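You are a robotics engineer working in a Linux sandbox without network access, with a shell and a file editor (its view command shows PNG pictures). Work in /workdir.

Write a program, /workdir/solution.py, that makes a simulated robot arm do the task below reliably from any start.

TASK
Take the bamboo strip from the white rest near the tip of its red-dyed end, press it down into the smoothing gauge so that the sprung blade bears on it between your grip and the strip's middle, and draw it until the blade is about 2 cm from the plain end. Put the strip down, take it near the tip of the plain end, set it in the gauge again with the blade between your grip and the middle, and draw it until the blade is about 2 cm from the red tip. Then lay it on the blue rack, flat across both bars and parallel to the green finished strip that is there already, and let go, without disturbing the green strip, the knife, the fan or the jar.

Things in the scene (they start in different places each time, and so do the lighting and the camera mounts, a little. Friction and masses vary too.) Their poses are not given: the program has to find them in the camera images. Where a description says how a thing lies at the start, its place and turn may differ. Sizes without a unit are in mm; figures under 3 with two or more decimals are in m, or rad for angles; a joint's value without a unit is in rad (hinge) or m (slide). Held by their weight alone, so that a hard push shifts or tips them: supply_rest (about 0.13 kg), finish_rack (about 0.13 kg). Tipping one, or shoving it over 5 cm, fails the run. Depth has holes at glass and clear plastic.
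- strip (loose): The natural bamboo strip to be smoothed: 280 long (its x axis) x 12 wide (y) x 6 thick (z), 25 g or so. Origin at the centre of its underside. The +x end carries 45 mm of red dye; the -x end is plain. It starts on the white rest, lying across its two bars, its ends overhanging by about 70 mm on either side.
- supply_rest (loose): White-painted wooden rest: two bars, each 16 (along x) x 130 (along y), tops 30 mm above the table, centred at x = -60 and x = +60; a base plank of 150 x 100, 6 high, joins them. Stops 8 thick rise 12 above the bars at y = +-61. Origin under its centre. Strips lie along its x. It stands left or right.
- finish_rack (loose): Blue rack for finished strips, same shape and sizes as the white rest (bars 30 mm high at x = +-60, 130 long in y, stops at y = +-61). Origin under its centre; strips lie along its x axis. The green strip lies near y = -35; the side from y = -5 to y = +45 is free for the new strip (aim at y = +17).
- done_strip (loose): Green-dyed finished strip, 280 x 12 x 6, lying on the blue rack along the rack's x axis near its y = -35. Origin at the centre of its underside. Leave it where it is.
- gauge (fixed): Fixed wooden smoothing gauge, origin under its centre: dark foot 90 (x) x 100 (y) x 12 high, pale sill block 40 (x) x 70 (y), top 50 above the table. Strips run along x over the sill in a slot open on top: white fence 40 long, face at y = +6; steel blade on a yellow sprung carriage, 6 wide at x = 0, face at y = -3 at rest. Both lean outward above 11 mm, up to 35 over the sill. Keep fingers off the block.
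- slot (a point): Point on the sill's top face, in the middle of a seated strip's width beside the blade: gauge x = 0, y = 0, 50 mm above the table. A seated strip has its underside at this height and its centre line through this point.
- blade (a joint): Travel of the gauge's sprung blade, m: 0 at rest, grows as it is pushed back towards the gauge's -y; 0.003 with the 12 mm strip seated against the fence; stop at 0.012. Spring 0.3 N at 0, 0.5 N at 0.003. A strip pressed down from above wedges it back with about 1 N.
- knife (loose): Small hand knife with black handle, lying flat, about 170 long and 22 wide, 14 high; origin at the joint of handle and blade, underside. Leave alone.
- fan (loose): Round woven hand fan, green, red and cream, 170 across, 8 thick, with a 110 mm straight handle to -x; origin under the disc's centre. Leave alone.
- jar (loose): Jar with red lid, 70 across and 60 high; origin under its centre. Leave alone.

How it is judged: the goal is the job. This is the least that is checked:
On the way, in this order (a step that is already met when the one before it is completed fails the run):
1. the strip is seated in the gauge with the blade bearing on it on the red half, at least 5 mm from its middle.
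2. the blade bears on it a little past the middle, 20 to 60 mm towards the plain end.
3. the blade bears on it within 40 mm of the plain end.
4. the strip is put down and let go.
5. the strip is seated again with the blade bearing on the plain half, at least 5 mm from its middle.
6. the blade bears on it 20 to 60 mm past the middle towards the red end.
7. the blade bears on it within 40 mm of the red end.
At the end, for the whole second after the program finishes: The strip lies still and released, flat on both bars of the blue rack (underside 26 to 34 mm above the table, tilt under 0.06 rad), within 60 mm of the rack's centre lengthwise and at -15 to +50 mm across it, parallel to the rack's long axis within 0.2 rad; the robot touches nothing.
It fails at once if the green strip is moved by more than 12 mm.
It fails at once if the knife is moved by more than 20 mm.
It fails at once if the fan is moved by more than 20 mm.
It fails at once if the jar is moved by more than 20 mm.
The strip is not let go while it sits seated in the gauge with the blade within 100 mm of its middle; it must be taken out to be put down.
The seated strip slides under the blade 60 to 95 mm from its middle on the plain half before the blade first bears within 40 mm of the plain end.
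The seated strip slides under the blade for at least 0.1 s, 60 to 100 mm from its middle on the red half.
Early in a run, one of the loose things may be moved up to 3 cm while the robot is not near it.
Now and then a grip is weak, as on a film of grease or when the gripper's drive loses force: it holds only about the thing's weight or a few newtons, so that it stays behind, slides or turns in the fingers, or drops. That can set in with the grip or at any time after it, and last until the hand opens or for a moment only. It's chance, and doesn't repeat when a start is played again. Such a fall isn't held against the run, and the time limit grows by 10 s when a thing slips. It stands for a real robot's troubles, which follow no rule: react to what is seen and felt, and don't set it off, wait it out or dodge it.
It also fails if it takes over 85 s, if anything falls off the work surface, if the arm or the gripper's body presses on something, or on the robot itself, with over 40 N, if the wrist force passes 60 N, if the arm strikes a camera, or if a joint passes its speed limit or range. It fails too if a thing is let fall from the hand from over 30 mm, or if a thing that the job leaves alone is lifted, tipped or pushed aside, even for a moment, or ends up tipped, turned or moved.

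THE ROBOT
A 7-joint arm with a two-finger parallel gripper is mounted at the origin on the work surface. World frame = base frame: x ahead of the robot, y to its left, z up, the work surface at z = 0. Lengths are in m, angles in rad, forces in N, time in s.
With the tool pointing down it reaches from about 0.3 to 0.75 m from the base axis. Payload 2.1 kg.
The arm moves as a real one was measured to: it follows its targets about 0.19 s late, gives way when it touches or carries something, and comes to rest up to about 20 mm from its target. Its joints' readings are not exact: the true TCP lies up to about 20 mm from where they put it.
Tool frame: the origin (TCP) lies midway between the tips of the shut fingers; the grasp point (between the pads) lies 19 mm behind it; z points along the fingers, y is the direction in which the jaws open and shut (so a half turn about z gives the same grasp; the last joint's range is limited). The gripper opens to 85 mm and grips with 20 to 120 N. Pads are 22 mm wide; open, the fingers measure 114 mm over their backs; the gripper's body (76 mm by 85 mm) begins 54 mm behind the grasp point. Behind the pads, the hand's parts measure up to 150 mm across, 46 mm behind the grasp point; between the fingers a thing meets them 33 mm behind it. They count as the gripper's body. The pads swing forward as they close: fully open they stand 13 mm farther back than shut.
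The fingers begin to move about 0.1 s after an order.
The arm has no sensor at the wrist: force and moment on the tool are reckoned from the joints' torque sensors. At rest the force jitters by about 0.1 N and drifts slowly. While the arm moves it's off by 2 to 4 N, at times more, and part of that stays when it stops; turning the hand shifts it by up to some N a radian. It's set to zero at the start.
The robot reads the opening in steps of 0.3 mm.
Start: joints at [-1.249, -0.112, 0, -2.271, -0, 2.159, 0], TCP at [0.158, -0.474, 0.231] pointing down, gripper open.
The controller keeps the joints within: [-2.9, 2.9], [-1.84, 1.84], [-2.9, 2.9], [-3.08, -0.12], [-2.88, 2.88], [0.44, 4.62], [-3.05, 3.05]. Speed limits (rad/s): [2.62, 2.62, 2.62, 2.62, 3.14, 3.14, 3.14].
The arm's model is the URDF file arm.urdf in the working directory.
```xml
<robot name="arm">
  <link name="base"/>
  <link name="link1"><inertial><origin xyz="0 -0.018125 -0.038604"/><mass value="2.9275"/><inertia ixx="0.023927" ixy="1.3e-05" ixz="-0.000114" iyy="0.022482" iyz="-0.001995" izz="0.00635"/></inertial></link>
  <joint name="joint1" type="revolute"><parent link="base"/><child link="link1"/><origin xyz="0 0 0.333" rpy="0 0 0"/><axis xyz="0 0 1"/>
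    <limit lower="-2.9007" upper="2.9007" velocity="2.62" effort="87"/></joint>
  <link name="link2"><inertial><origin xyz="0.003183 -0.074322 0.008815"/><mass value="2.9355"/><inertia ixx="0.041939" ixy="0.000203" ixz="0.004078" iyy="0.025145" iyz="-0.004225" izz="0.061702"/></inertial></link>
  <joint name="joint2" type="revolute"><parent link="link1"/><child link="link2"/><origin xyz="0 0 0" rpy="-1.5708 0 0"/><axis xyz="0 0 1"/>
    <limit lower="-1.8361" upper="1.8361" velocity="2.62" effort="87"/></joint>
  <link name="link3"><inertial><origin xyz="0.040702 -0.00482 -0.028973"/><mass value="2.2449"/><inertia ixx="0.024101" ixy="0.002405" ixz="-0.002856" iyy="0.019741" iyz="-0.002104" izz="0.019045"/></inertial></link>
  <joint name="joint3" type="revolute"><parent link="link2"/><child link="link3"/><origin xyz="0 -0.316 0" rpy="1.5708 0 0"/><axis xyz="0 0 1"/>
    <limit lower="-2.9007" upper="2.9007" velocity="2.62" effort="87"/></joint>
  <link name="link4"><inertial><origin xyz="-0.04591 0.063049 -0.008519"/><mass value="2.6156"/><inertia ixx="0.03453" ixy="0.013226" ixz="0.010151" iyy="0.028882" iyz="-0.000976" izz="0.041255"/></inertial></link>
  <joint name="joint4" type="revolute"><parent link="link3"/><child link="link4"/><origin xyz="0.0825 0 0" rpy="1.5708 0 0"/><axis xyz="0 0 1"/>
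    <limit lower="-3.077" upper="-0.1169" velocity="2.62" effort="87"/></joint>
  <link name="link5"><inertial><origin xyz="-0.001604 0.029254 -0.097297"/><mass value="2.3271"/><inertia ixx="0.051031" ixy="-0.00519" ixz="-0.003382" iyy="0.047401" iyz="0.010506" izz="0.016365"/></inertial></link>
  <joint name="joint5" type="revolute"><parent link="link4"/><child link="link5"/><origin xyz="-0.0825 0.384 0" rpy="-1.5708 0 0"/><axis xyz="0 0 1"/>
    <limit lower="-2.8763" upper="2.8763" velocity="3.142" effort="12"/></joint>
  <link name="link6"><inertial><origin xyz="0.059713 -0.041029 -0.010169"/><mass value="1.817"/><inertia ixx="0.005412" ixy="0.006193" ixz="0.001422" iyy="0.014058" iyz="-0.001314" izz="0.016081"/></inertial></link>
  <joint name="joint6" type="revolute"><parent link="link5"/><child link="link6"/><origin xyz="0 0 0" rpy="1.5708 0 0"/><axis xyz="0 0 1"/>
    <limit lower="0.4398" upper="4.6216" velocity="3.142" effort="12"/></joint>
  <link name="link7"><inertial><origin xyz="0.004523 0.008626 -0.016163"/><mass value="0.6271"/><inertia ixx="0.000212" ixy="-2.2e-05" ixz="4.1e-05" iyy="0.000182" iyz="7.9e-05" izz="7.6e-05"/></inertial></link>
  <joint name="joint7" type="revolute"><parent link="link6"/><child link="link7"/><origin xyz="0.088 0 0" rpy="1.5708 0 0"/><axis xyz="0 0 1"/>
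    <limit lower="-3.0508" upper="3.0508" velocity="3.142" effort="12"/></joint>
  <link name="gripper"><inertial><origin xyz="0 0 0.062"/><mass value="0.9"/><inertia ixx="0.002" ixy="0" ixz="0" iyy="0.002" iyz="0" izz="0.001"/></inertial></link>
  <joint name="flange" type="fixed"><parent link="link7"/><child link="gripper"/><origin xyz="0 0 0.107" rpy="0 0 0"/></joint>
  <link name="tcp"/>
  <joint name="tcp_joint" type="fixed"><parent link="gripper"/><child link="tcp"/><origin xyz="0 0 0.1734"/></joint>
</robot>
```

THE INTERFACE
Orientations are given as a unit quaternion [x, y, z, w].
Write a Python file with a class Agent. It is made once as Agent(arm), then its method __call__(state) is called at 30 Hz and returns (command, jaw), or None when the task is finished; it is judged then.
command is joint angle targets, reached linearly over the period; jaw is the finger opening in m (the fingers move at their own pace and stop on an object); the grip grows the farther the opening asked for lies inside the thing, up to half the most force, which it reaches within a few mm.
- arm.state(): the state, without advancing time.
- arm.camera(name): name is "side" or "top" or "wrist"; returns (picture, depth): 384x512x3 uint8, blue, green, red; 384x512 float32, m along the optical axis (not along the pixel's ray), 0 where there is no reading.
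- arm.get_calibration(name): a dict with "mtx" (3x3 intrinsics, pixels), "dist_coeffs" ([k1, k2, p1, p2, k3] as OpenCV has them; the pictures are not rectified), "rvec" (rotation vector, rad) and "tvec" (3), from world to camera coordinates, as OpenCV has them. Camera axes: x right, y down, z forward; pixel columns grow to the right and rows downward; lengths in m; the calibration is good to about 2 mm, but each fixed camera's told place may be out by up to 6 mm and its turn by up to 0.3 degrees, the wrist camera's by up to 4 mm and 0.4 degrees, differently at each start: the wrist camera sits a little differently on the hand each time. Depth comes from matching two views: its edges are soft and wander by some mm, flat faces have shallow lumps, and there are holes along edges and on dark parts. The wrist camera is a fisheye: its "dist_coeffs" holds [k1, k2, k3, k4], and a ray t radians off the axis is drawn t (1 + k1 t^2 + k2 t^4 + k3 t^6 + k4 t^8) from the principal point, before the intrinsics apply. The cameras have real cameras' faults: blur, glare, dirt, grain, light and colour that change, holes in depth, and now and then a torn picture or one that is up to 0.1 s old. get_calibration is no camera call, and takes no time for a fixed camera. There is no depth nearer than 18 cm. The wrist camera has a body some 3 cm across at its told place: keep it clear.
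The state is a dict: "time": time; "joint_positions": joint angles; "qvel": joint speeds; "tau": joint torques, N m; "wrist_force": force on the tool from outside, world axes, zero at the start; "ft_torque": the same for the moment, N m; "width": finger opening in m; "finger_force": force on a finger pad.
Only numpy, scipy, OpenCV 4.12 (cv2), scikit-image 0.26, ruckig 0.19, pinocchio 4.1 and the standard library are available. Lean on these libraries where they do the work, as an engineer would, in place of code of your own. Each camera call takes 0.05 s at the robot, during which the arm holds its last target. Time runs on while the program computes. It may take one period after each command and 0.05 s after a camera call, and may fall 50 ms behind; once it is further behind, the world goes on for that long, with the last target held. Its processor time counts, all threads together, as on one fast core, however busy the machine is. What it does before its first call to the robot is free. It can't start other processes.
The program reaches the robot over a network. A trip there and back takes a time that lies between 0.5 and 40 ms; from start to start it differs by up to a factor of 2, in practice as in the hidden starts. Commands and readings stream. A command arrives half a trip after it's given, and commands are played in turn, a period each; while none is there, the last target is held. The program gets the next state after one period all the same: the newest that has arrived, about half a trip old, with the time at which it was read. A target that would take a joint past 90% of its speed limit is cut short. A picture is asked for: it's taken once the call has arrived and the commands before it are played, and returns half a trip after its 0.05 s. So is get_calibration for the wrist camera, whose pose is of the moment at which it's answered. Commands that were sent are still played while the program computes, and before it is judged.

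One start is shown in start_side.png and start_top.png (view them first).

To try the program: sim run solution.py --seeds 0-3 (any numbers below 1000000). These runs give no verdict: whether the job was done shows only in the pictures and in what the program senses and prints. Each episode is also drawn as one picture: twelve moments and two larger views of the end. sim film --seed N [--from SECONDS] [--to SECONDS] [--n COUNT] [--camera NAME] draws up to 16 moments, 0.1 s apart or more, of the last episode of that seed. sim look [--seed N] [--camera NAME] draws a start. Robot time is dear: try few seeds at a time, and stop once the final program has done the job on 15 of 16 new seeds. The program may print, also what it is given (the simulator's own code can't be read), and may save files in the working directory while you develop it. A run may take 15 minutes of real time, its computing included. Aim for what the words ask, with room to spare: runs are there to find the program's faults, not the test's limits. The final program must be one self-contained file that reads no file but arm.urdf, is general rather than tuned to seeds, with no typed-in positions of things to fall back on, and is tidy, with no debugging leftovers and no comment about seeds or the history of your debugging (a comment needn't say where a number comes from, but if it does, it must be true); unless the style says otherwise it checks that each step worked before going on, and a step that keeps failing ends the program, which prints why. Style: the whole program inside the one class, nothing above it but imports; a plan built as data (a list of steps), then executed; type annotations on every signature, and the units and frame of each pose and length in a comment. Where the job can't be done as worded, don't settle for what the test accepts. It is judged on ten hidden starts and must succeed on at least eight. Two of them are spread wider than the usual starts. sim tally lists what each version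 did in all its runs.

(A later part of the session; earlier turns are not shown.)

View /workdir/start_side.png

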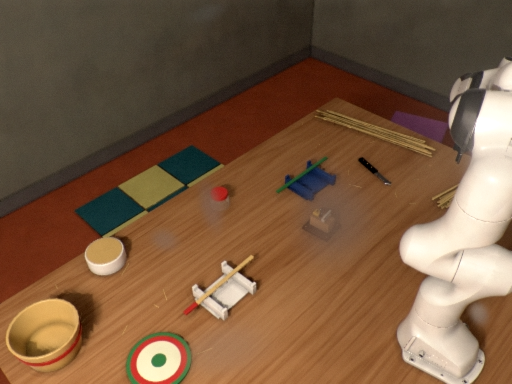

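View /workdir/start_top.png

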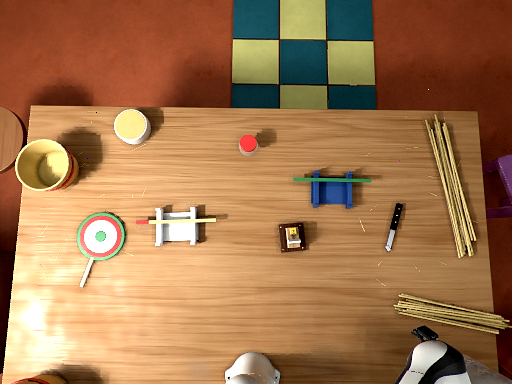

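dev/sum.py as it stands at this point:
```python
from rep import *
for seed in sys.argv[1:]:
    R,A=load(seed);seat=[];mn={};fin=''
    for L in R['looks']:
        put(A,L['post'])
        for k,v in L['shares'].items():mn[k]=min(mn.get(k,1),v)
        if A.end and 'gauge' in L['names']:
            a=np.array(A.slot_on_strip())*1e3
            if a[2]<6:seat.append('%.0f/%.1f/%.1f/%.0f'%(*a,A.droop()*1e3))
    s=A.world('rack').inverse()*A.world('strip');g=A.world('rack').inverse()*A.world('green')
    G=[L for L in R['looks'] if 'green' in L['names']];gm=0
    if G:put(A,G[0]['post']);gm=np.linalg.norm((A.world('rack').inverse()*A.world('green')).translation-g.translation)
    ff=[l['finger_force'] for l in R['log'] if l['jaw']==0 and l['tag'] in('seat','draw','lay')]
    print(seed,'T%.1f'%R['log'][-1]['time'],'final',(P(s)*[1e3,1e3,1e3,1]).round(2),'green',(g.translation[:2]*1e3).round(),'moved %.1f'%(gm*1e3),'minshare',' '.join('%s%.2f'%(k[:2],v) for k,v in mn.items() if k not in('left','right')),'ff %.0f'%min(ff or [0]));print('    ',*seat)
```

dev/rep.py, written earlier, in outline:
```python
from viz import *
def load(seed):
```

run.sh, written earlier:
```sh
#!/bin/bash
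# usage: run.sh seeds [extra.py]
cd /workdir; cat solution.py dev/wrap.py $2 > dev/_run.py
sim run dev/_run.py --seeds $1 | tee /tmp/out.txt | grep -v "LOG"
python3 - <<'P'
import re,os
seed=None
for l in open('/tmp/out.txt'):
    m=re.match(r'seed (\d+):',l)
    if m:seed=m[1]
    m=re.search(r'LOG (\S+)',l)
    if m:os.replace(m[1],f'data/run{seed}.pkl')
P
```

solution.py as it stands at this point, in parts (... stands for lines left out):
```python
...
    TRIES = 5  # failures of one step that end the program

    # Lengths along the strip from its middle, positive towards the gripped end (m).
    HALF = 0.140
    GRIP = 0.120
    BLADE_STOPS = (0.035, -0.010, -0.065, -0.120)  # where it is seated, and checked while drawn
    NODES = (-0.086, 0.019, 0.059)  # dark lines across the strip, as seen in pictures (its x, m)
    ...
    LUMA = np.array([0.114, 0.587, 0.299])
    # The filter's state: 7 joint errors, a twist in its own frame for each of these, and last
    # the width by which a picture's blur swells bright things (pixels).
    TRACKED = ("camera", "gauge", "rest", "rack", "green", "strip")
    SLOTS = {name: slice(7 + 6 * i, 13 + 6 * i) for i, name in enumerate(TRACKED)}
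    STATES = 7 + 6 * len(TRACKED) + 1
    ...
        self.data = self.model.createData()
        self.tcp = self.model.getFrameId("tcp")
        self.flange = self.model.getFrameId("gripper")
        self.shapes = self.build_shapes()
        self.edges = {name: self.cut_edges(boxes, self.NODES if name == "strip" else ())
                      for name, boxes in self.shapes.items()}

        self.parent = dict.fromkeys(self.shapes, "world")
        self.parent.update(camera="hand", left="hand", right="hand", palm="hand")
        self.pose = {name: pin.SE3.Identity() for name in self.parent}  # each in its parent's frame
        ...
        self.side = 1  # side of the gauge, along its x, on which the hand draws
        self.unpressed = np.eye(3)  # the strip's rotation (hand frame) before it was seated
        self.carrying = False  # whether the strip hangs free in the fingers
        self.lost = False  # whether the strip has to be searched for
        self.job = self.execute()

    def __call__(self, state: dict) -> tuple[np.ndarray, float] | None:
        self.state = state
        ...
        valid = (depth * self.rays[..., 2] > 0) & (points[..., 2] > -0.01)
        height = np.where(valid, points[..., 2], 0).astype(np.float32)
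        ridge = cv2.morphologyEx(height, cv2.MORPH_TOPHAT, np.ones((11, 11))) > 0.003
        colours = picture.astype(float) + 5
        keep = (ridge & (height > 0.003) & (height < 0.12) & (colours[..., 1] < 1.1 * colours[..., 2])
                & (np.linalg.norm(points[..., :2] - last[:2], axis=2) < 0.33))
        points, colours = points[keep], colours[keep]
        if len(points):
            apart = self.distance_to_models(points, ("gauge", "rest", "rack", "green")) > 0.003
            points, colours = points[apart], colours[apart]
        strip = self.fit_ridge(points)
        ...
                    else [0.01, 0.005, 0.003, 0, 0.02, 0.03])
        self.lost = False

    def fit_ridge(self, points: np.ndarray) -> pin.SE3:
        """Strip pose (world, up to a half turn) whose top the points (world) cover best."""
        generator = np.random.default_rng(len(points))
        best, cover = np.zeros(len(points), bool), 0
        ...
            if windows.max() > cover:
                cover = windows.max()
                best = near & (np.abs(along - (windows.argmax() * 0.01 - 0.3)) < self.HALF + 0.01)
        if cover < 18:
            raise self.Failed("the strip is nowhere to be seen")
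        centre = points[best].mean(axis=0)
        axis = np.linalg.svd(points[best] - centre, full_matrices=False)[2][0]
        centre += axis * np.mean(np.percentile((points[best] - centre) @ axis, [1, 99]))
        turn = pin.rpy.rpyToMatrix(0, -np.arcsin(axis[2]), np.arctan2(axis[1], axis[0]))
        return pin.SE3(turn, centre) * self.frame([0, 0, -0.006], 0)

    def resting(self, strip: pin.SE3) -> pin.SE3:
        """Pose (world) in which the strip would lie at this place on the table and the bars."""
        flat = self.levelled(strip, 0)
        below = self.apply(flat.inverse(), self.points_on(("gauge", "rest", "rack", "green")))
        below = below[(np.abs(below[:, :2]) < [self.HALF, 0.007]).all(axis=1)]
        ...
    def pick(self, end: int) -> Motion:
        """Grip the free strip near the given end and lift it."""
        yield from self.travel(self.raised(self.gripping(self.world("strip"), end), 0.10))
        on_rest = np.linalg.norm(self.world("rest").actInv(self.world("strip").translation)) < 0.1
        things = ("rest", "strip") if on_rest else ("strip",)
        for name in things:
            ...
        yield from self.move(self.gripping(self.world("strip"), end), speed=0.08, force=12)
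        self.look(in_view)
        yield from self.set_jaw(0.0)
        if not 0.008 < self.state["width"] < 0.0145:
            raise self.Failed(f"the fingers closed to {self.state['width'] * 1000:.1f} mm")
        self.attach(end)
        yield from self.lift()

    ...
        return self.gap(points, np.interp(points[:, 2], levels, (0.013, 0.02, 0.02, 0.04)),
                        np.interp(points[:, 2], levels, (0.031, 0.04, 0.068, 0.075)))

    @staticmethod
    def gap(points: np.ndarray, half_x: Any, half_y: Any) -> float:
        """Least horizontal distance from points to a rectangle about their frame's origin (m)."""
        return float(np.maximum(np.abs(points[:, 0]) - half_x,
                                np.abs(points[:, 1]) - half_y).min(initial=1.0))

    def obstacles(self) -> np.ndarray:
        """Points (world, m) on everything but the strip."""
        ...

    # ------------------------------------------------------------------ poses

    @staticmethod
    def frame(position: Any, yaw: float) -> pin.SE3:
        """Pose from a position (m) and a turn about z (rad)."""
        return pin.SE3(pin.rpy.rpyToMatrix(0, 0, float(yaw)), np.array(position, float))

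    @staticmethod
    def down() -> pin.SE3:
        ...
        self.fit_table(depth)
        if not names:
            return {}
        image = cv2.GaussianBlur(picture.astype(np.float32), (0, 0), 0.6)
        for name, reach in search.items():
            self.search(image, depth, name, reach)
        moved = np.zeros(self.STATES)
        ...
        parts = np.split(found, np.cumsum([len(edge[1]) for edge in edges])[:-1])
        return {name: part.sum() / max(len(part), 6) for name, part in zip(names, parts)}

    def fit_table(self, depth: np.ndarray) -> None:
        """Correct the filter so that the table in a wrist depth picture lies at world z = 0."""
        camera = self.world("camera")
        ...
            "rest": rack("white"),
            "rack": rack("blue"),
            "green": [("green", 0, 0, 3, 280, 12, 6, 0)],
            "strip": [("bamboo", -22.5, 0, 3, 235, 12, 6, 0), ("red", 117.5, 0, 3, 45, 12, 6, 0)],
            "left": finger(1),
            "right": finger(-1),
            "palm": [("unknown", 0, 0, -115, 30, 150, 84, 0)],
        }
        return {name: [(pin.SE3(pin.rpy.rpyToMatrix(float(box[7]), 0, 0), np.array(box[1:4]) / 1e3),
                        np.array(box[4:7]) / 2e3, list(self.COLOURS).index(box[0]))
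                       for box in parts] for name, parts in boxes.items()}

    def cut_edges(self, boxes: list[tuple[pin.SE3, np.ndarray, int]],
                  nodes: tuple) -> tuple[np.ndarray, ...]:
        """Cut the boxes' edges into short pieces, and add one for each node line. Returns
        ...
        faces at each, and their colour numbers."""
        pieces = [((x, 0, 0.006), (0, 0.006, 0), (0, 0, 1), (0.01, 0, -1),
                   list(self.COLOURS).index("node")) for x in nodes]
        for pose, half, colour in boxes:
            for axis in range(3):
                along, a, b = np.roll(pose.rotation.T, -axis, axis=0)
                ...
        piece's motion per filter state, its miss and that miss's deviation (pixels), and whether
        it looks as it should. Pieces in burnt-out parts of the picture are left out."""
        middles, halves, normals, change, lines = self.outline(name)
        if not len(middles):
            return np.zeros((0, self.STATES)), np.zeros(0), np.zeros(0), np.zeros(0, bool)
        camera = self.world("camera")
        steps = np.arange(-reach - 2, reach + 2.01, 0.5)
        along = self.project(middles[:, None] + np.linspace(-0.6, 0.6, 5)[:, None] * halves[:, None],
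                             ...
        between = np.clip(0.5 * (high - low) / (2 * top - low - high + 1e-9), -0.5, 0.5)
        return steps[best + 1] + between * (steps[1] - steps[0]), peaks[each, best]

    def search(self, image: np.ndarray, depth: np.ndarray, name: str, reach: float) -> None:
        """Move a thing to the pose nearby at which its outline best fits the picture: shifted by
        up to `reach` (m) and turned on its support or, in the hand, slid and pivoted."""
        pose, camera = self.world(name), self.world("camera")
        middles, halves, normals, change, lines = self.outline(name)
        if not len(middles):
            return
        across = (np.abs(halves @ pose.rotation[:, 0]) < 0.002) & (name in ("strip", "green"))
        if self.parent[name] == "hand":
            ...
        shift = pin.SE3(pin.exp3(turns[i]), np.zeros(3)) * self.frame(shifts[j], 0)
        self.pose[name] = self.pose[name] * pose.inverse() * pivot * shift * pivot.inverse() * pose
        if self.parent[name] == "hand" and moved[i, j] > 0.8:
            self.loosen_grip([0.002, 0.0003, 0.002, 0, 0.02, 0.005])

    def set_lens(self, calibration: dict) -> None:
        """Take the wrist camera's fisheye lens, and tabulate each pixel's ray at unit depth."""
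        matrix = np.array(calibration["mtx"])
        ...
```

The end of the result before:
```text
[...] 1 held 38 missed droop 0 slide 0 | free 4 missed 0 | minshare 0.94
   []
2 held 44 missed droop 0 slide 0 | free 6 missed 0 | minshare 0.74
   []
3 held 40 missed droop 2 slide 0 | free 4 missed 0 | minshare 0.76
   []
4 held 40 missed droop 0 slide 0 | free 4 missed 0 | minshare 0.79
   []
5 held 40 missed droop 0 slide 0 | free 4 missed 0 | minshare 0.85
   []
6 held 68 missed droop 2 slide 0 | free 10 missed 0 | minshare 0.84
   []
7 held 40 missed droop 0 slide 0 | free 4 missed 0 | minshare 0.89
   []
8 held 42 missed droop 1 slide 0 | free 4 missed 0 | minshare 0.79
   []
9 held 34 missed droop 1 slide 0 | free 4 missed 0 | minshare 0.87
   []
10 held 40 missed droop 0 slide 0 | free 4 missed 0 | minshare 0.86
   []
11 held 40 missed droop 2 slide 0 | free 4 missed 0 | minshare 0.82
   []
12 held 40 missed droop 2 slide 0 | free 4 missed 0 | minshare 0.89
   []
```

```bash
cd /workdir; cat > dev/inj.tpl <<'E'
_B2=Agent
class Agent(_B2):
    KIND,TAG,NTH,AFTER=CONFIG
    on=None;done=False
    def __call__(s,st):
        ev=[t for t,n,a in s.EV if n==s.TAG]
        if not s.done and s.on is None and len(ev)>=s.NTH and st['time']>ev[s.NTH-1]+s.AFTER and s.end:
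            s.on=st['time'];print('INJECT',s.KIND,'%.1f'%s.on)
        act=s.on is not None and not s.done
        if act and (s.jaw>0 or (s.KIND=='drop' and st['time']>s.on+.4) or (s.KIND=='blip' and st['time']>s.on+.2)):s.done=True;act=False
        if act and s.KIND in('grease','blip') and st['width']>.008:st=dict(st,finger_force=60.)
        r=super().__call__(st)
        if r is None or not act:return r
        return r[0],(.02 if s.KIND=='drop' else .01205)
E
cat > dev/inj.sh <<'E'
#!/bin/bash
# usage: inj.sh seed "config"
cd /workdir; (cat solution.py dev/wrap.py; sed "s/CONFIG/$2/" dev/inj.tpl) > dev/_inj$1.py
sim run dev/_inj$1.py --seeds $1 > /tmp/inj$1.txt; mv $(grep -o 'data/r[0-9]*.pkl' /tmp/inj$1.txt) data/run$1.pkl; echo "== $2"; grep -v "LOG\|1 run\|printed" /tmp/inj$1.txt
E
chmod +x dev/inj.sh; dev/run.sh 0,1,6,13 dev/touch.py; python3 dev/sum.py 0 1 6 13
dev/inj.sh 20 "'drop','seat',1,0.9"; dev/inj.sh 21 "'grease','seat',2,0.6"; dev/inj.sh 22 "'drop','draw',1,0.7"; dev/inj.sh 23 "'grease','lay',2,0.7"
```

```text
seed 0: ran (66.08 s, 1.18 s of it while the program computed)
  peaks (forces smoothed over 0.04 s; joint_speed as a share of its limit): {'wrist_N': 10.48, 'joint_speed': 0.62}
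  printed:
    31.1 s: step 6 (take) failed: the grip has gone weak
    56.9 s: the strip is smoothed and lies on the rack
    touch z [ 3.49522415e+02 -1.99379073e+02 -2.78029669e-01]
seed 1: ran (59.39 s, 0.82 s of it while the program computed)
  peaks (forces smoothed over 0.04 s; joint_speed as a share of its limit): {'wrist_N': 10.87, 'joint_speed': 0.51}
  printed:
    49.7 s: the strip is smoothed and lies on the rack
    touch z [ 349.14990236 -199.27399174    0.38620181]
seed 6: ran (58.03 s, 0.94 s of it while the program computed)
  peaks (forces smoothed over 0.04 s; joint_speed as a share of its limit): {'wrist_N': 10.45, 'joint_speed': 0.57}
  printed:
    48.4 s: the strip is smoothed and lies on the rack
    touch z [ 3.49140243e+02 -1.99272196e+02 -3.38892256e-01]
seed 13: ran (58.51 s, 1.42 s of it while the program computed)
  peaks (forces smoothed over 0.04 s; joint_speed as a share of its limit): {'wrist_N': 10.52, 'joint_speed': 0.48}
  printed:
    48.7 s: the strip is smoothed and lies on the rack
    touch z [ 349.10664084 -199.67396008   -0.69191051]
seed 0 drawn, picture: /workdir/pics/film_31_0.png
seed 1 drawn, picture: /workdir/pics/film_31_1.png
seed 6 drawn, picture: /workdir/pics/film_31_6.png
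seed 13 drawn, picture: /workdir/pics/film_31_13.png
4 run
0 T64.8 final [10.39 22.02 30.24 -0.  ] green [  1. -36.] moved 0.4 minshare re0.90 st0.62 ga0.86 ra0.73 gr0.86 ff 60
     34/0.0/0.8/79 -10/-0.1/0.5/85 -65/0.2/0.6/77 -120/0.4/0.4/77 36/-0.0/0.9/-14 -9/-0.1/0.6/-18 -66/0.1/0.4/-18 -120/0.2/-0.8/-10
1 T58.1 final [ 0.03 16.3  30.11 -0.  ] green [ -1. -42.] moved 0.4 minshare re0.87 st0.93 ga0.75 ra0.63 gr0.89 ff 60
     36/-0.3/0.7/-14 -10/-0.4/0.5/-16 -65/-0.2/0.9/-26 -120/-0.1/0.9/-28 35/-0.2/1.1/-7 -10/0.1/1.1/-14 -65/0.3/0.9/-14 -121/0.4/0.3/-14
6 T56.6 final [-30.05  29.53  30.1   -0.  ] green [ -3. -33.] moved 0.1 minshare re0.82 st0.86 ga0.78 ra0.89 gr0.75 ff 60
     35/-0.2/0.5/-11 -10/0.1/0.4/-14 -66/0.1/0.3/-18 -120/0.1/0.6/-21 34/0.3/1.1/-19 -10/0.2/0.3/-8 -65/-0.0/-0.1/-12 -120/-0.1/-0.1/-15
13 T57.1 final [-0.23 28.64 30.11 -0.  ] green [ -4. -35.] moved 0.3 minshare re0.82 st0.83 ga0.79 ra0.82 gr0.55 ff 60
     35/-0.2/0.4/-17 -10/-0.4/-0.0/-12 -66/-0.0/-0.0/-18 -120/-0.0/-0.3/-20 35/0.1/0.7/-11 -10/0.3/-0.3/-10 -66/0.4/-0.0/-17 -121/0.0/-0.5/-14
== 'drop','seat',1,0.9
seed 20: ran (63.18 s, 0.83 s of it while the program computed)
  peaks (forces smoothed over 0.04 s; joint_speed as a share of its limit): {'wrist_N': 4.27, 'joint_speed': 0.5}
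    INJECT drop 10.0
    10.2 s: step 2 (seat) failed: the grip has gone weak
    61.7 s: the strip is smoothed and lies on the rack
seed 20 drawn, picture: /workdir/pics/film_32_20.png
== 'grease','seat',2,0.6
seed 21: ran (71.8 s, 1.1 s of it while the program computed)
  peaks (forces smoothed over 0.04 s; joint_speed as a share of its limit): {'wrist_N': 3.65, 'joint_speed': 0.53}
    INJECT grease 33.2
    34.5 s: step 7 (seat) failed: the strip has slipped: it droops 0.13 rad and its tip is -6 mm past the middle of the pads
    44.6 s: step 6 (take) failed: the strip is not seen where it should be
    51.8 s: step 6 (take) failed: the fingers closed to 4.1 mm
    58.0 s: step 6 (take) failed: the strip is not seen where it should be
    64.0 s: step 6 (take) failed: the strip is not seen where it should be
    70.2 s: step 6 (take) failed: the strip is not seen where it should be
    Giving up: this step keeps failing.
seed 21 drawn, picture: /workdir/pics/film_33_21.png
== 'drop','draw',1,0.7
seed 22: ran (52.4 s, 0.62 s of it while the program computed)
  peaks (forces smoothed over 0.04 s; joint_speed as a share of its limit): {'wrist_N': 3.94, 'joint_speed': 0.5}
    INJECT drop 14.3
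    51.0 s: the strip is smoothed and lies on the rack
seed 22 drawn, picture: /workdir/pics/film_34_22.png
== 'grease','lay',2,0.7
seed 23: stopped at 85.00 s: out of time (85.0 s, 1.11 s of it while the program computed)
  peaks (forces smoothed over 0.04 s; joint_speed as a share of its limit): {'wrist_N': 25.29, 'joint_speed': 0.64}
    INJECT grease 42.6
    43.9 s: step 11 (lay) failed: the strip has slipped: it droops 0.60 rad and its tip is 2 mm past the middle of the pads
    55.6 s: step 10 (take) failed: the fingers closed to 4.6 mm
    63.0 s: step 10 (take) failed: the fingers closed to 4.3 mm
    70.1 s: step 10 (take) failed: the fingers closed to 4.1 mm
    77.7 s: step 10 (take) failed: the fingers closed to 4.3 mm
seed 23 drawn, picture: /workdir/pics/film_35_23.png
mv: missing destination file operand after 'data/run23.pkl'
Try 'mv --help' for more information.
```

```bash
cd /workdir; sim film --seed 21 --from 33 --to 39 --n 12 --camera side; sim film --seed 23 --from 42.4 --to 48 --n 12 --camera top; python3 dev/rep.py 21 19 20 23 24 25 26 | sed -n '19,36p' | cut -c1-170; python3 dev/rep.py 0 | sed -n '4,24p' | cut -c1-170;  python3 dev/rep.py 21 19 20 23 24 25 26 27 >/dev/null
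```

```text
picture: /workdir/pics/part_1_21.png
picture: /workdir/pics/part_2_23.png
18  32.5 take     cpu0.08 st0.98 | err 1.3 2.7 | tip 19.9 y 0.4 z -3.4 droop 0.008 yaw -0.001
19  34.5 seat     cpu0.18 ga0.97 st0.43 | err 1.3 1.3 | tip -6.0 y 0.5 z -0.2 droop 0.127 yaw -0.002 | slot [57.2 -0.1 42.7]
20  43.5 take     cpu0.24 st0.79 le0.00 ri0.00 | err 1.0 3.0 | cam [-0.2  0.3  2.9] strip [  510.1    57.8     9.1 -1905.9]
21  44.6 take     cpu0.03 st0.05 le1.00 ri1.00 | err 1.0 1.6 | cam [-0.2  0.3  3. ] strip [  510.3    57.9     6.6 -1905.6]
22  44.6 take     cpu0.03 st0.05 le1.00 ri1.00 | err 0.9 1.4 | cam [-0.2  0.3  2.9] strip [  510.3    58.      6.1 -1905.6]
23  44.6 take     cpu0.04 st0.07 le1.00 ri1.00 | err 0.9 1.4 | cam [-0.2  0.3  2.9] strip [  510.3    57.9     6.  -1906. ]
24  49.1 take     cpu0.23 st0.80 le1.00 ri1.00 | err 0.2 3.0 | cam [-0.2  0.3  2.9] strip [ 521.9  101.4    4.8 1228.7]
25  50.3 take     cpu0.03 st0.82 le1.00 ri1.00 | err 1.2 1.0 | cam [-0.1  0.3  2.9] strip [ 521.6  101.5    4.9 1229.5]
26  51.3 take     cpu0.03 st0.73 le1.00 ri1.00 | err 1.3 1.3 | cam [-0.1  0.3  2.9] strip [ 521.6  101.6    4.8 1229.7]
27  56.3 take     cpu0.16 st0.94 le0.00 ri0.00 | err 0.9 3.0 | cam [-0.1  0.3  2.9] strip [ 522.7  101.5   -0.  1232.6]
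28  58.0 take     cpu0.03 st0.18 le1.00 ri1.00 | err 1.1 3.7 | cam [-0.1  0.3  2.9] strip [ 522.8  101.8    0.  1232.4]
29  58.0 take     cpu0.03 st0.20 le1.00 ri1.00 | err 1.1 3.6 | cam [-0.1  0.3  2.9] strip [ 522.8  101.9    0.  1232.7]
30  58.0 take     cpu0.01 st0.20 le1.00 ri1.00 | err 1.1 3.6 | cam [-0.1  0.3  2.9] strip [ 522.9  101.9    0.  1232.7]
31  62.6 take     cpu0.25 st0.91 le0.00 ri0.00 | err 0.7 2.6 | cam [-0.1  0.3  2.8] strip [ 522.4  101.1    3.2 1231.6]
32  64.0 take     cpu0.03 st0.24 le1.00 ri1.00 | err 1.2 2.0 | cam [-0.1  0.3  2.9] strip [ 522.4  101.5    5.1 1232.2]
33  64.0 take     cpu0.02 st0.22 le1.00 ri1.00 | err 1.1 2.0 | cam [-0.1  0.3  2.9] strip [ 522.4  101.6    5.4 1232.6]
34  64.0 take     cpu0.02 st0.24 le1.00 ri1.00 | err 1.1 2.0 | cam [-0.1  0.3  2.8] strip [ 522.6  101.6    5.1 1232.4]
35  68.6 take     cpu0.16 st0.85 le0.00 ri0.17 | err 0.9 3.4 | cam [-0.1  0.3  2.8] strip [ 522.4  101.1   -0.1 1235. ]
 3   5.9 take     cpu0.04 re0.93 st0.94 le0.83 ri0.83 | err 1.3 0.2 | cam [-2.4  2.1  1.6] strip [ 565.9 -149.    30.  1667.4]
 4   7.5 take     cpu0.10 st0.97 | err 1.0 0.4 | tip 21.6 y -0.2 z -2.3 droop 0.109 yaw -0.000
 5   8.2 take     cpu0.08 st0.95 | err 2.0 4.8 | tip 21.8 y -0.3 z -2.0 droop 0.107 yaw -0.001
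 6  10.1 seat     cpu0.12 ga0.97 st0.93 | err 1.0 3.5 | tip 21.9 y -0.4 z -2.2 droop 0.103 yaw -0.001 | slot [28.  -4.7 53.1]
 7  11.5 seat     cpu0.07 ga0.98 st0.90 | err 1.1 3.0 | tip 21.8 y -0.4 z -2.4 droop 0.103 yaw -0.001 | slot [34.8  1.  21.4]
 8  12.5 seat     cpu0.06 ga1.00 st0.95 | err 0.8 3.3 | tip 21.9 y -0.5 z -2.1 droop 0.079 yaw -0.001 | slot [34.5  0.   0.8]
 9  13.9 draw     cpu0.08 ga0.95 st0.93 | err 0.7 2.5 | tip 21.9 y -0.5 z -1.9 droop 0.085 yaw -0.001 | slot [-10.1  -0.1   0.5]
10  15.6 draw     cpu0.08 ga0.98 st0.87 | err 0.3 1.7 | tip 22.0 y -0.6 z -1.8 droop 0.077 yaw -0.002 | slot [-65.2   0.2   0.6]
11  17.2 draw     cpu0.09 ga0.96 st0.90 | err 0.4 1.1 | tip 22.0 y -0.6 z -1.7 droop 0.077 yaw -0.003 | slot [-120.2    0.4    0.4]
12  18.7 lift_out cpu0.08 st0.81 | err 1.4 4.5 | tip 22.0 y -0.6 z -1.7 droop 0.101 yaw -0.002
13  21.0 lay      cpu0.29 re1.00 st0.95 | err 1.4 3.6 | tip 22.0 y -0.6 z -1.6 droop 0.106 yaw -0.003
14  22.6 lay      cpu0.09 re1.00 st0.95 | err 1.3 2.7 | tip 22.0 y -0.5 z -1.6 droop 0.105 yaw -0.004
15  25.2 lay      cpu0.05 re1.00 st0.96 | err 1.0 3.1 | cam [-2.1  2.2  1.9] strip [ 577.2 -136.4   30.1 1610.6]
16  27.9 take     cpu0.24 re0.90 st0.80 le0.83 ri0.83 | err 0.5 2.8 | cam [-1.8  2.5  2.2] strip [ 577.7 -136.9   30.  1610.7]
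17  29.0 take     cpu0.02 re0.94 st0.63 le0.83 ri0.83 | err 1.1 1.3 | cam [-1.6  2.6  2.4] strip [ 577.5 -136.7   30.  1612.1]
18  30.4 take     cpu0.04 re0.96 st0.62 le0.83 ri0.83 | err 1.3 1.2 | cam [-1.5  2.6  2.4] strip [ 577.5 -136.5   30.  1612.1]
19  36.1 take     cpu0.37 re0.90 st0.82 le0.83 ri0.83 | err 1.4 2.7 | cam [-1.5  2.7  2.5] strip [ 578.4 -137.7   30.2 1616. ]
20  37.9 take     cpu0.02 re0.91 st0.71 le0.83 ri0.83 | err 1.1 3.1 | cam [-1.5  2.7  2.5] strip [ 578.7 -137.6   30.  1614.9]
21  39.0 take     cpu0.04 re1.00 st0.64 le0.83 ri0.83 | err 1.3 1.5 | cam [-1.5  2.7  2.5] strip [ 578.7 -137.5   29.9 1614.7]
22  40.5 take     cpu0.05 st0.80 | err 1.0 1.0 | tip 19.8 y -0.2 z -4.0 droop 0.002 yaw -0.003
23  42.7 seat     cpu0.17 ga1.00 st0.88 | err 1.4 4.4 | tip 19.9 y -0.1 z -4.2 droop 0.003 yaw 0.000 | slot [34.9  0.4 53.3]
```

View /workdir/pics/part_1_21.png

View /workdir/pics/part_2_23.png

View /workdir/m.png

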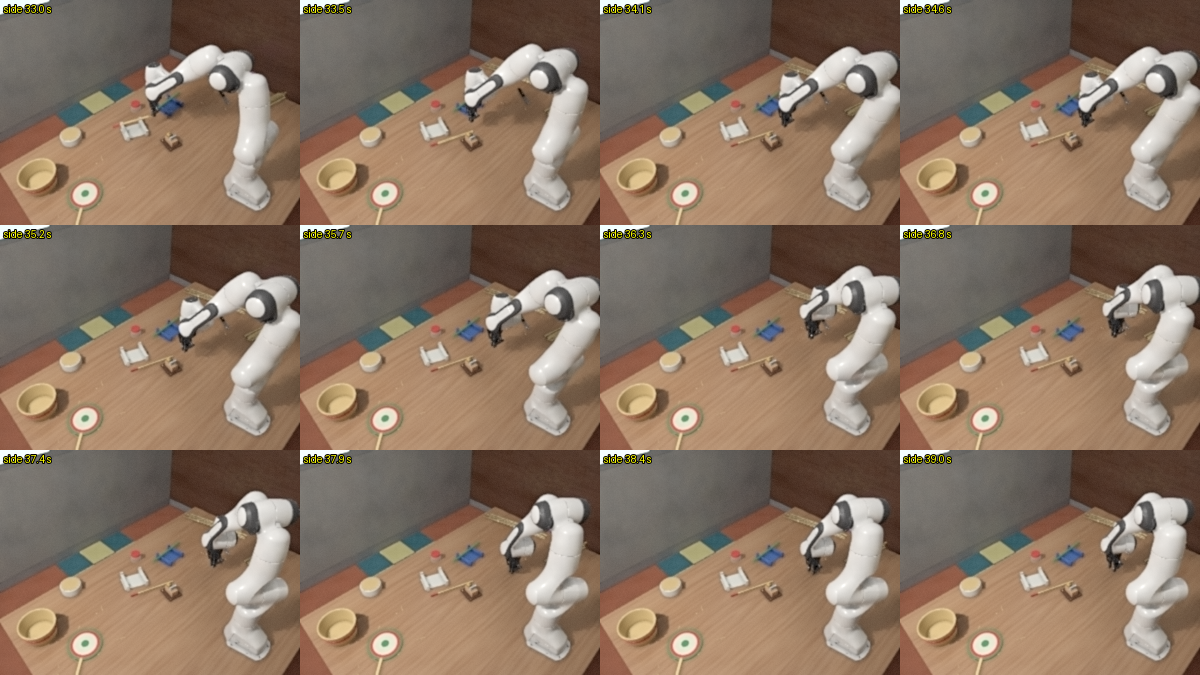

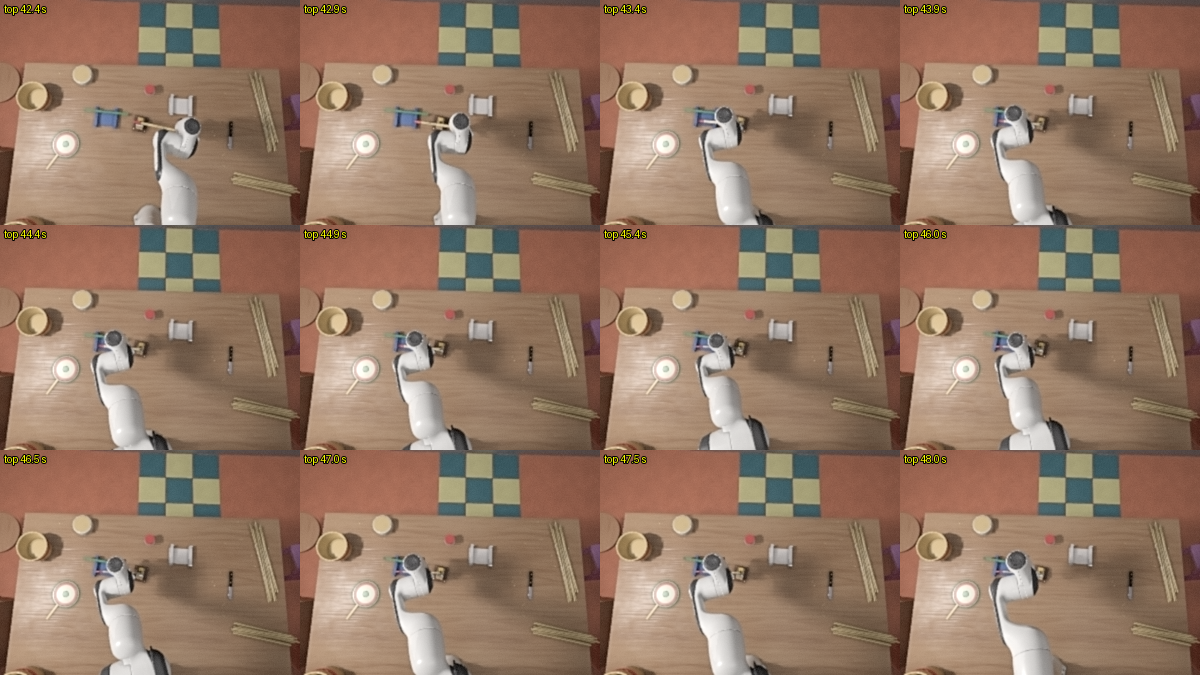

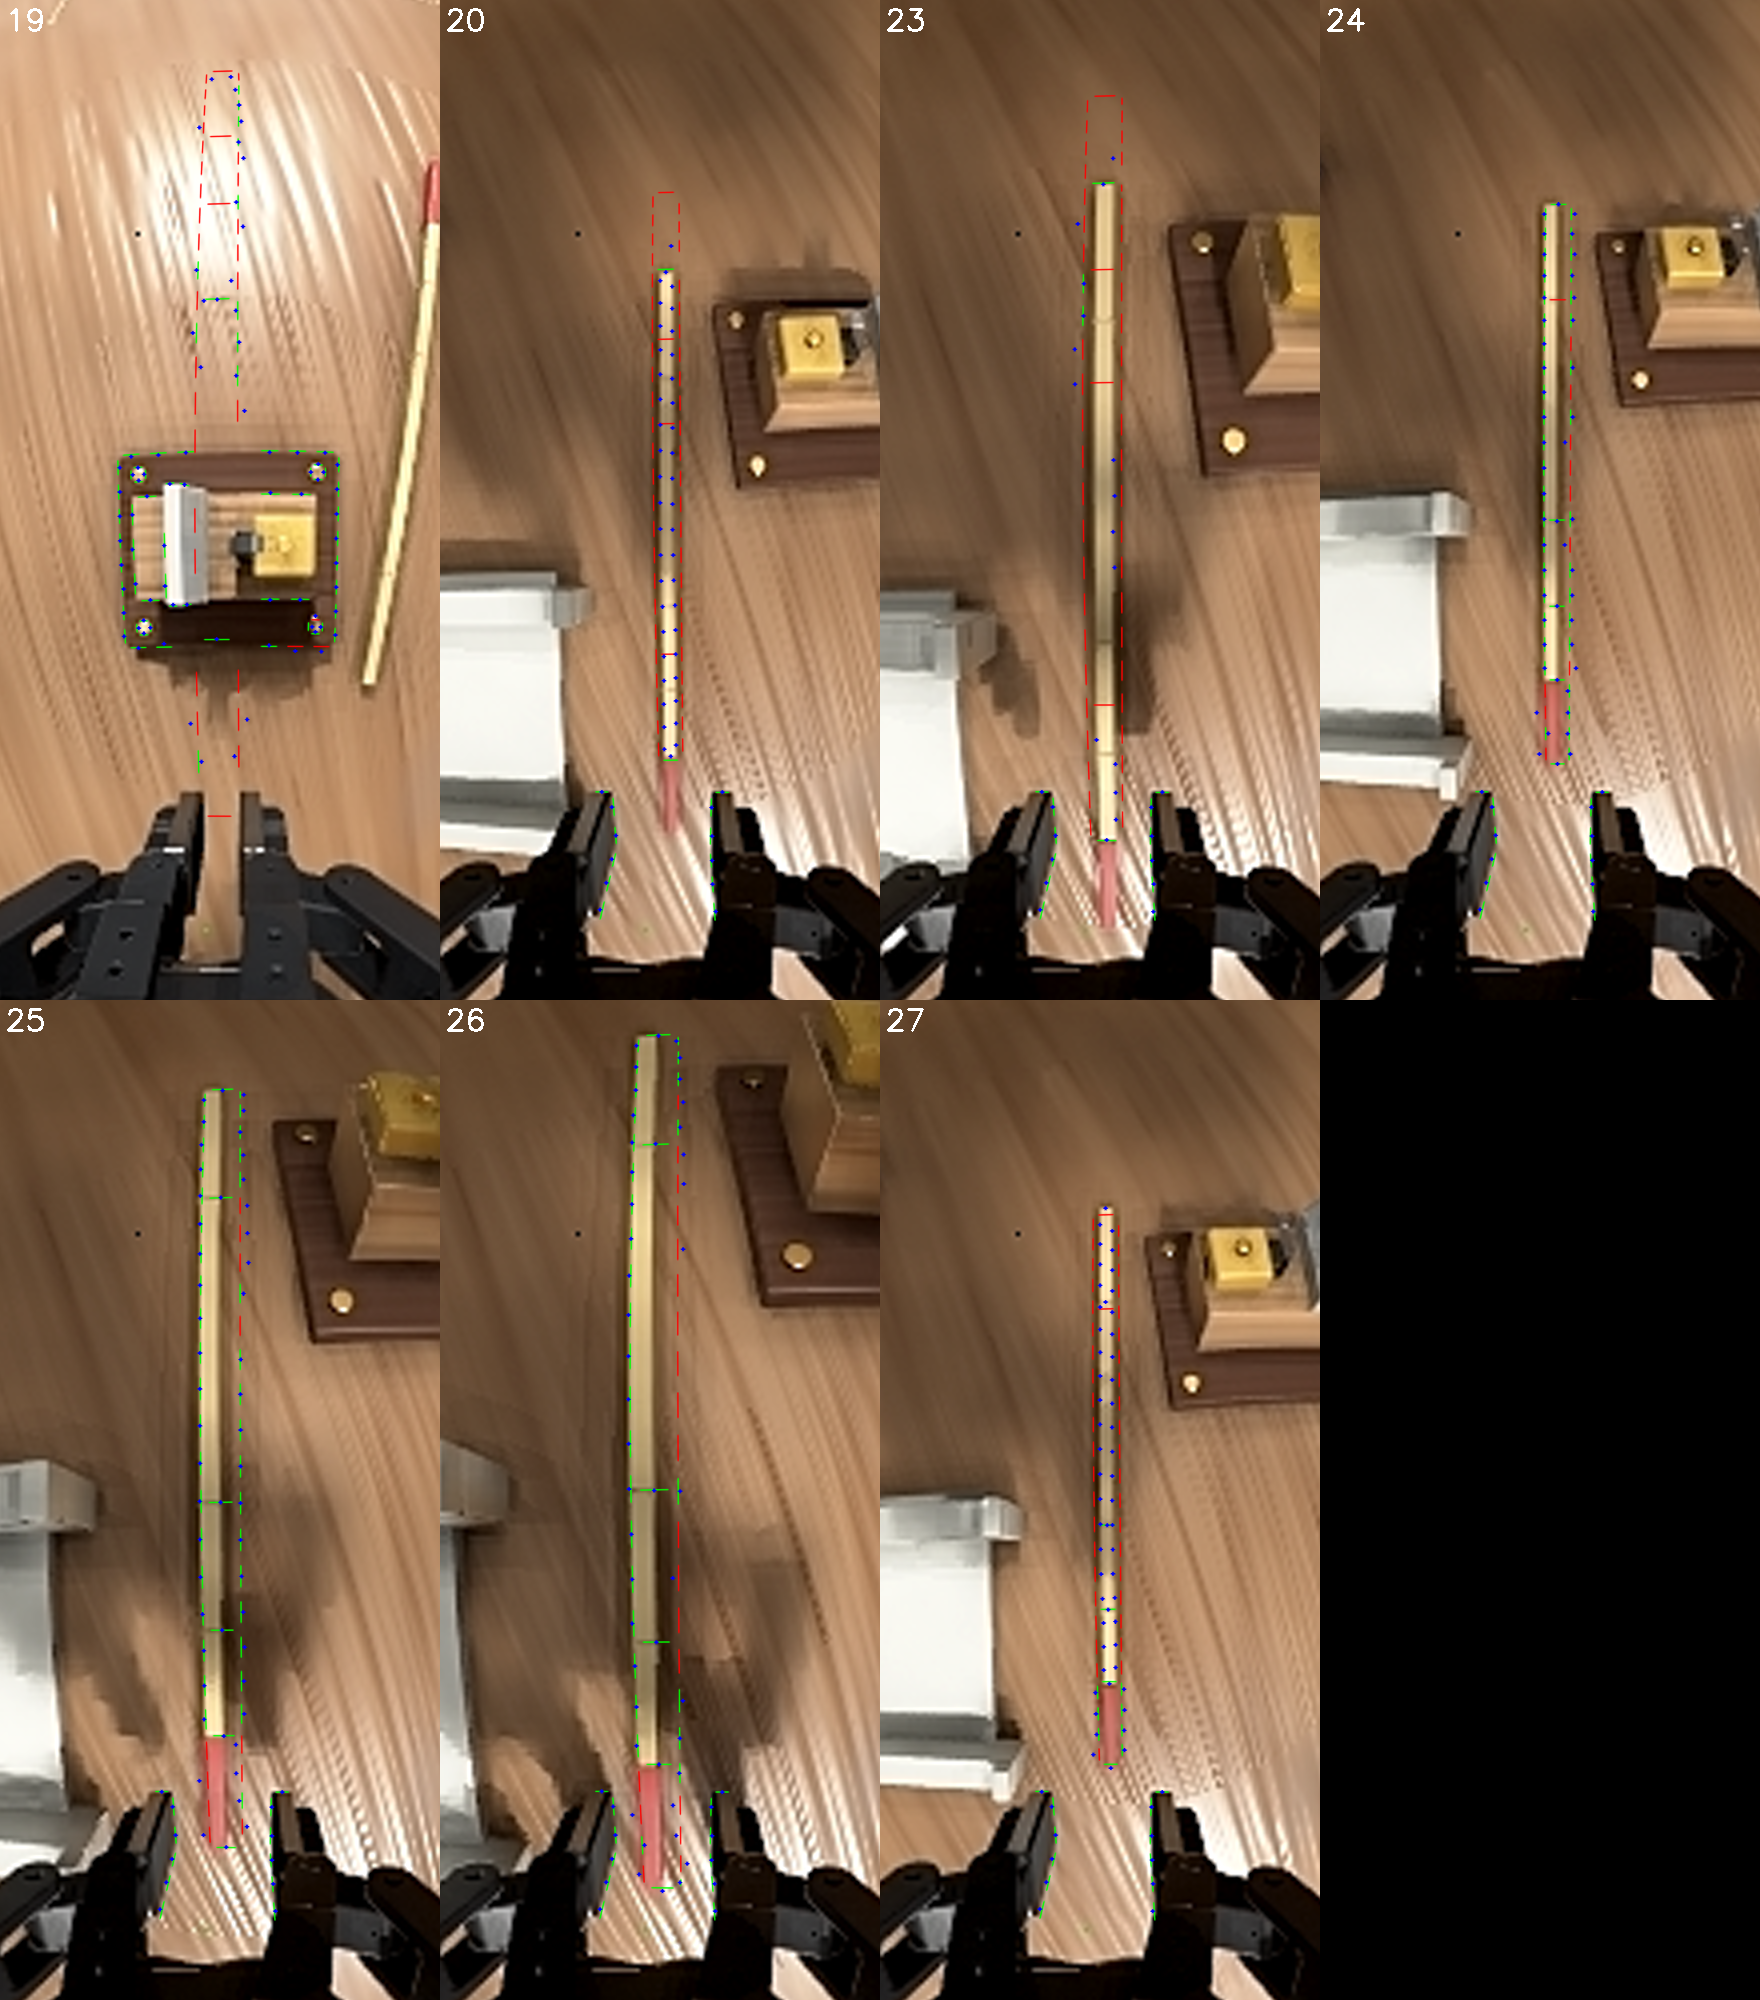

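```bash
cd /workdir; python3 - <<'E'
exec(open('dev/ed.py').read())
between('''        self.shapes = self.build_shapes()''','''        self.parent = dict''','''        self.shapes = self.build_shapes()
        self.edges = {name: self.cut_edges(boxes) for name, boxes in self.shapes.items()}
        self.shape_strip(self.THICK)

''')
rep('''    HALF = 0.140
''','''    HALF = 0.140
''')
rep('''    NODES = (''','''    THICK, WIDE = 0.006, 0.012  # the strip's section (m)
    NODES = (''')
rep('''        self.lost = False  # whether the strip has to be searched for
''','''        self.lost = False  # whether the strip has to be searched for
        self.ridge: pin.SE3 | None = None  # top of a strip found again, not yet seen close (world)
''')
between('''        colours = picture.astype(float) + 5''','''    def fit_ridge(''','''        colours = np.log(picture.astype(np.float32) + 5)
        points = points[ridge & (height > 0.003) & (height < 0.12)
                        & (colours[..., 1] - colours[..., 2] < 0.1)  # neither green nor blue
                        & (np.linalg.norm(points[..., :2] - last[:2], axis=2) < 0.33)]
        points = points[self.distance_to_models(points, self.FURNITURE) > 0.003]
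        top = self.fit_ridge(points)

        # The 45 mm along the ridge that are reddest are the dyed end.
        xs = np.arange(-0.2, 0.2, 0.003)
        pixels = self.project(self.apply(top, np.outer(xs, [1, 0, 0])), self.world("camera"))
        redness = map_coordinates(colours @ [1, -2, 1], pixels.T[::-1], order=1)
        redness = np.convolve(redness - np.median(redness), np.ones(15), "same")
        dye = xs[np.where(np.abs(np.abs(xs) - 0.125) < 0.04, redness, -np.inf).argmax()]
        self.ridge = top * self.frame([dye - np.sign(dye) * 0.1175, 0, 0], np.pi * (dye < 0))
        self.place_strip(self.THICK)
        self.lost = False

    def place_strip(self, height: float) -> bool:
        """Put a strip this high (m) under the ridge. Returns whether it rests on known things."""
        self.shape_strip(height)
        strip = self.ridge * self.frame([0, 0, -height], 0)
        lying = self.resting(strip)
        tips = np.array([[self.HALF, 0, 0], [-self.HALF, 0, 0]])
        known = np.abs(self.apply(lying, tips) - self.apply(strip, tips))[:, 2].max() < 0.004
        self.pose["strip"] = lying if known else strip
        self.forget("strip", [0.01, 0.005, 0.0004, 0, 0.003, 0.03] if known
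                    else [0.01, 0.005, 0.002, 0, 0.015, 0.03])
        return bool(known)

    def tell_side(self) -> None:
        """See from close above whether a strip found again lies flat or stands on its edge."""
        picture, depth = self.photograph()
        self.fit_table(depth)
        scores = {}
        for height in (self.THICK, self.WIDE):
            bonus = 5 * self.place_strip(height)
            scores[height] = bonus + self.search(self.soften(picture), depth, "strip", 0.018)
        self.place_strip(max(scores, key=scores.get))
        self.ridge = None

    def topple(self, end: int) -> Motion:
        """Roll a strip that is gripped on its edge past its tipping point, and let it fall flat."""
        hand = self.raised(self.forward(self.goal + self.offset), 0.010)
        options = []
        for roll in (-0.65, 0.65):
            rolled = hand * pin.SE3(pin.rpy.rpyToMatrix(roll, 0, 0), np.zeros(3))
            local = self.apply(self.grasp(end) * rolled.inverse(), self.obstacles())
            wrist = rolled.act(np.array([0, 0, -0.28]))
            radius = np.hypot(*wrist[:2])
            options.append((min(self.finger_room(local, end), self.REACH - radius, radius - 0.3),
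                            roll, rolled))
        rolled = max(options)[2]
        yield from self.move(hand, settle=0.0)
        yield from self.move(rolled, settle=0.1)
        yield from self.set_jaw(0.02)
        yield from self.move(rolled * self.frame([0, 0, -0.04], 0), settle=0.0)
        yield from self.move(self.raised(hand, 0.08), settle=0.0)

''')
rep('''"""Strip pose (world, up to a half turn) whose top the points (world) cover best."""''','''"""Pose (world, up to a half turn) of the strip-long line that the points cover best."""''')
rep("return pin.SE3(turn, centre) * self.frame([0, 0, -0.006], 0)","return pin.SE3(turn, centre)")
rep("if cover < 18:","if cover < 16:")
rep('''        on_rest = np''','''        if self.ridge is not None:
            self.tell_side()
        on_rest = np''')
rep('''        if not 0.008 < self.state["width"] < 0.0145:
            raise self.Failed(f"the fingers closed to {self.state['width'] * 1000:.1f} mm")
''','''        if 0.002 < self.state["width"] < 0.007:
            yield from self.topple(end)
            raise self.Failed("the strip stood on its edge, and has been tipped over")
        if not 0.007 <= self.state["width"] < 0.0145:
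            raise self.Failed(f"the fingers closed to {self.state['width'] * 1000:.1f} mm")
        self.shape_strip(self.THICK)
''')
s=s.replace('("gauge", "rest", "rack", "green")','self.FURNITURE')
rep('''    TRACKED = ("camera", "gauge", "rest", "rack", "green", "strip")''','''    FURNITURE = ("gauge", "rest", "rack", "green")
    TRACKED = ("camera", *FURNITURE, "strip")''')
rep('''        image = cv2.GaussianBlur(picture.astype(np.float32), (0, 0), 0.6)
''','''        image = self.soften(picture)
''')
rep('''    def fit_table(''','''    @staticmethod
    def soften(picture: np.ndarray) -> np.ndarray:
        """The picture with its grain smoothed."""
        return cv2.GaussianBlur(picture.astype(np.float32), (0, 0), 0.6)

    def fit_table(''')
rep('''            "strip": [("bamboo", -22.5, 0, 3, 235, 12, 6, 0), ("red", 117.5, 0, 3, 45, 12, 6, 0)],
''','')
between('''        return {name: [(pin.SE3(pin.rpy''','''    def cut_edges''','''        return {name: [self.box(*part) for part in parts] for name, parts in boxes.items()}

    def box(self, colour: str, *figures: float) -> tuple[pin.SE3, np.ndarray, int]:
        """A box from its colour, centre and size (mm) and its turn about x (rad)."""
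        centre, size = np.array(figures[:3]) / 1e3, np.array(figures[3:6]) / 1e3
        return (pin.SE3(pin.rpy.rpyToMatrix(float(figures[6]), 0, 0), centre), size / 2,
                list(self.COLOURS).index(colour))

    def shape_strip(self, height: float) -> None:
        """Model the strip lying flat (`height` THICK) or on its edge (WIDE); z stays up."""
        z, y = height * 1e3, (self.THICK + self.WIDE - height) * 1e3  # mm
        self.shapes["strip"] = [self.box("bamboo", -22.5, 0, z / 2, 235, y, z, 0),
                                self.box("red", 117.5, 0, z / 2, 45, y, z, 0)]
        nodes = [((x, 0, height), (0, y / 2e3, 0), (0, 0, 1), (0.01, 0, -1),
                  list(self.COLOURS).index("node")) for x in self.NODES]
        self.edges["strip"] = tuple(np.concatenate(columns) for columns in zip(
            self.cut_edges(self.shapes["strip"]), zip(*nodes)))

''')
between('''    def cut_edges''','''        for pose, half, colour in boxes:''','''    @staticmethod
    def cut_edges(boxes: list[tuple[pin.SE3, np.ndarray, int]]) -> tuple[np.ndarray, ...]:
        """Cut the boxes' edges into short pieces. Returns their middles and half-length vectors
        (thing's frame, m), the normals of the two faces at each, and their colour numbers."""
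        pieces = []
''')
rep("name: str, reach: float) -> None:\n        \"\"\"Move a thing","name: str, reach: float) -> float:\n        \"\"\"Move a thing")
rep('''in the hand, slid and pivoted."""''','''in the hand, slid and pivoted. Returns the
        fit's score, about one for each piece of outline found."""''')
rep('''        if not len(middles):
            return
''','''        if not len(middles):
            return 0.0
''')
rep('''            self.loosen_grip([0.002, 0.0003, 0.002, 0, 0.02, 0.005])
''','''            self.loosen_grip([0.002, 0.0003, 0.002, 0, 0.02, 0.005])
        return float(scores[i][j])
''')
save()
E
cat > dev/d2.py <<'E'
from rep import *
for seed in sys.argv[1:]:
  R,A=load(seed)
  for t,n,a in R['ev']:
    if n=='FIND':
        (pic,d),st=a;put(A,st);A.photograph=lambda:(pic,d);A.move=lambda *a,**k:iter(())
        try:list(A.find_strip())
        except A.Failed as e:print(e);continue
        o=P(A.ridge);L=[k for k in R['looks'] if k['t']>t][0];r=A.ridge;put(A,L['pre']);A.photograph=lambda:(L['pic'],L['depth'].astype(np.float32))
        f=A.search;sc=[]
        def g(*a):sc.append(f(*a));return sc[-1]
        A.search=g;A.tell_side();A.search=f
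        sh=A.digest(L['pic'],L['depth'].astype(np.float32),('strip',),{'strip':.042})
        print(seed,'%.1f'%t,'ridge',o,'scores',np.round(sc),'h',A.shapes['strip'][0][1][2]*2,P(A.world('strip')),'%.2f'%sh['strip'],'was',P(L['post'][0]['strip']))
E
OMP_NUM_THREADS=1 python3 dev/d2.py 0 2 20 21
```

```text
0 34.5 ridge [ 0.58  -0.141  0.035  1.592] scores [49. 33.] h 0.006 [ 0.579 -0.138  0.03   1.616] 0.82 was [ 0.578 -0.138  0.03   1.616]
2 39.5 ridge [ 0.418 -0.167  0.006  1.366] scores [86. 79.] h 0.006 [ 0.419 -0.169 -0.     1.366] 0.87 was [ 0.419 -0.169 -0.     1.365]
20 16.5 ridge [0.509 0.004 0.006 1.387] scores [89. 66.] h 0.006 [ 0.508  0.002 -0.     1.394] 0.93 was [ 0.509  0.002 -0.     1.398]
21 41.0 ridge [0.526 0.103 0.01  1.231] scores [63. 88.] h 0.012 [ 0.525  0.1   -0.     1.235] 0.91 was [ 0.51   0.058  0.009 -1.906]
21 47.8 ridge [0.526 0.101 0.011 1.233] scores [64. 91.] h 0.012 [ 0.525  0.1   -0.     1.231] 0.89 was [0.522 0.101 0.005 1.229]
21 54.9 ridge [0.523 0.103 0.01  1.23 ] scores [76. 89.] h 0.012 [ 0.523  0.101 -0.     1.231] 0.89 was [ 0.523  0.101 -0.     1.233]
21 61.3 ridge [0.522 0.103 0.011 1.223] scores [77. 93.] h 0.012 [ 0.522  0.101 -0.     1.232] 0.94 was [0.522 0.101 0.003 1.232]
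21 67.3 ridge [0.523 0.103 0.011 1.23 ] scores [71. 91.] h 0.012 [ 0.522  0.101 -0.     1.234] 0.89 was [ 0.522  0.101 -0.     1.235]
```

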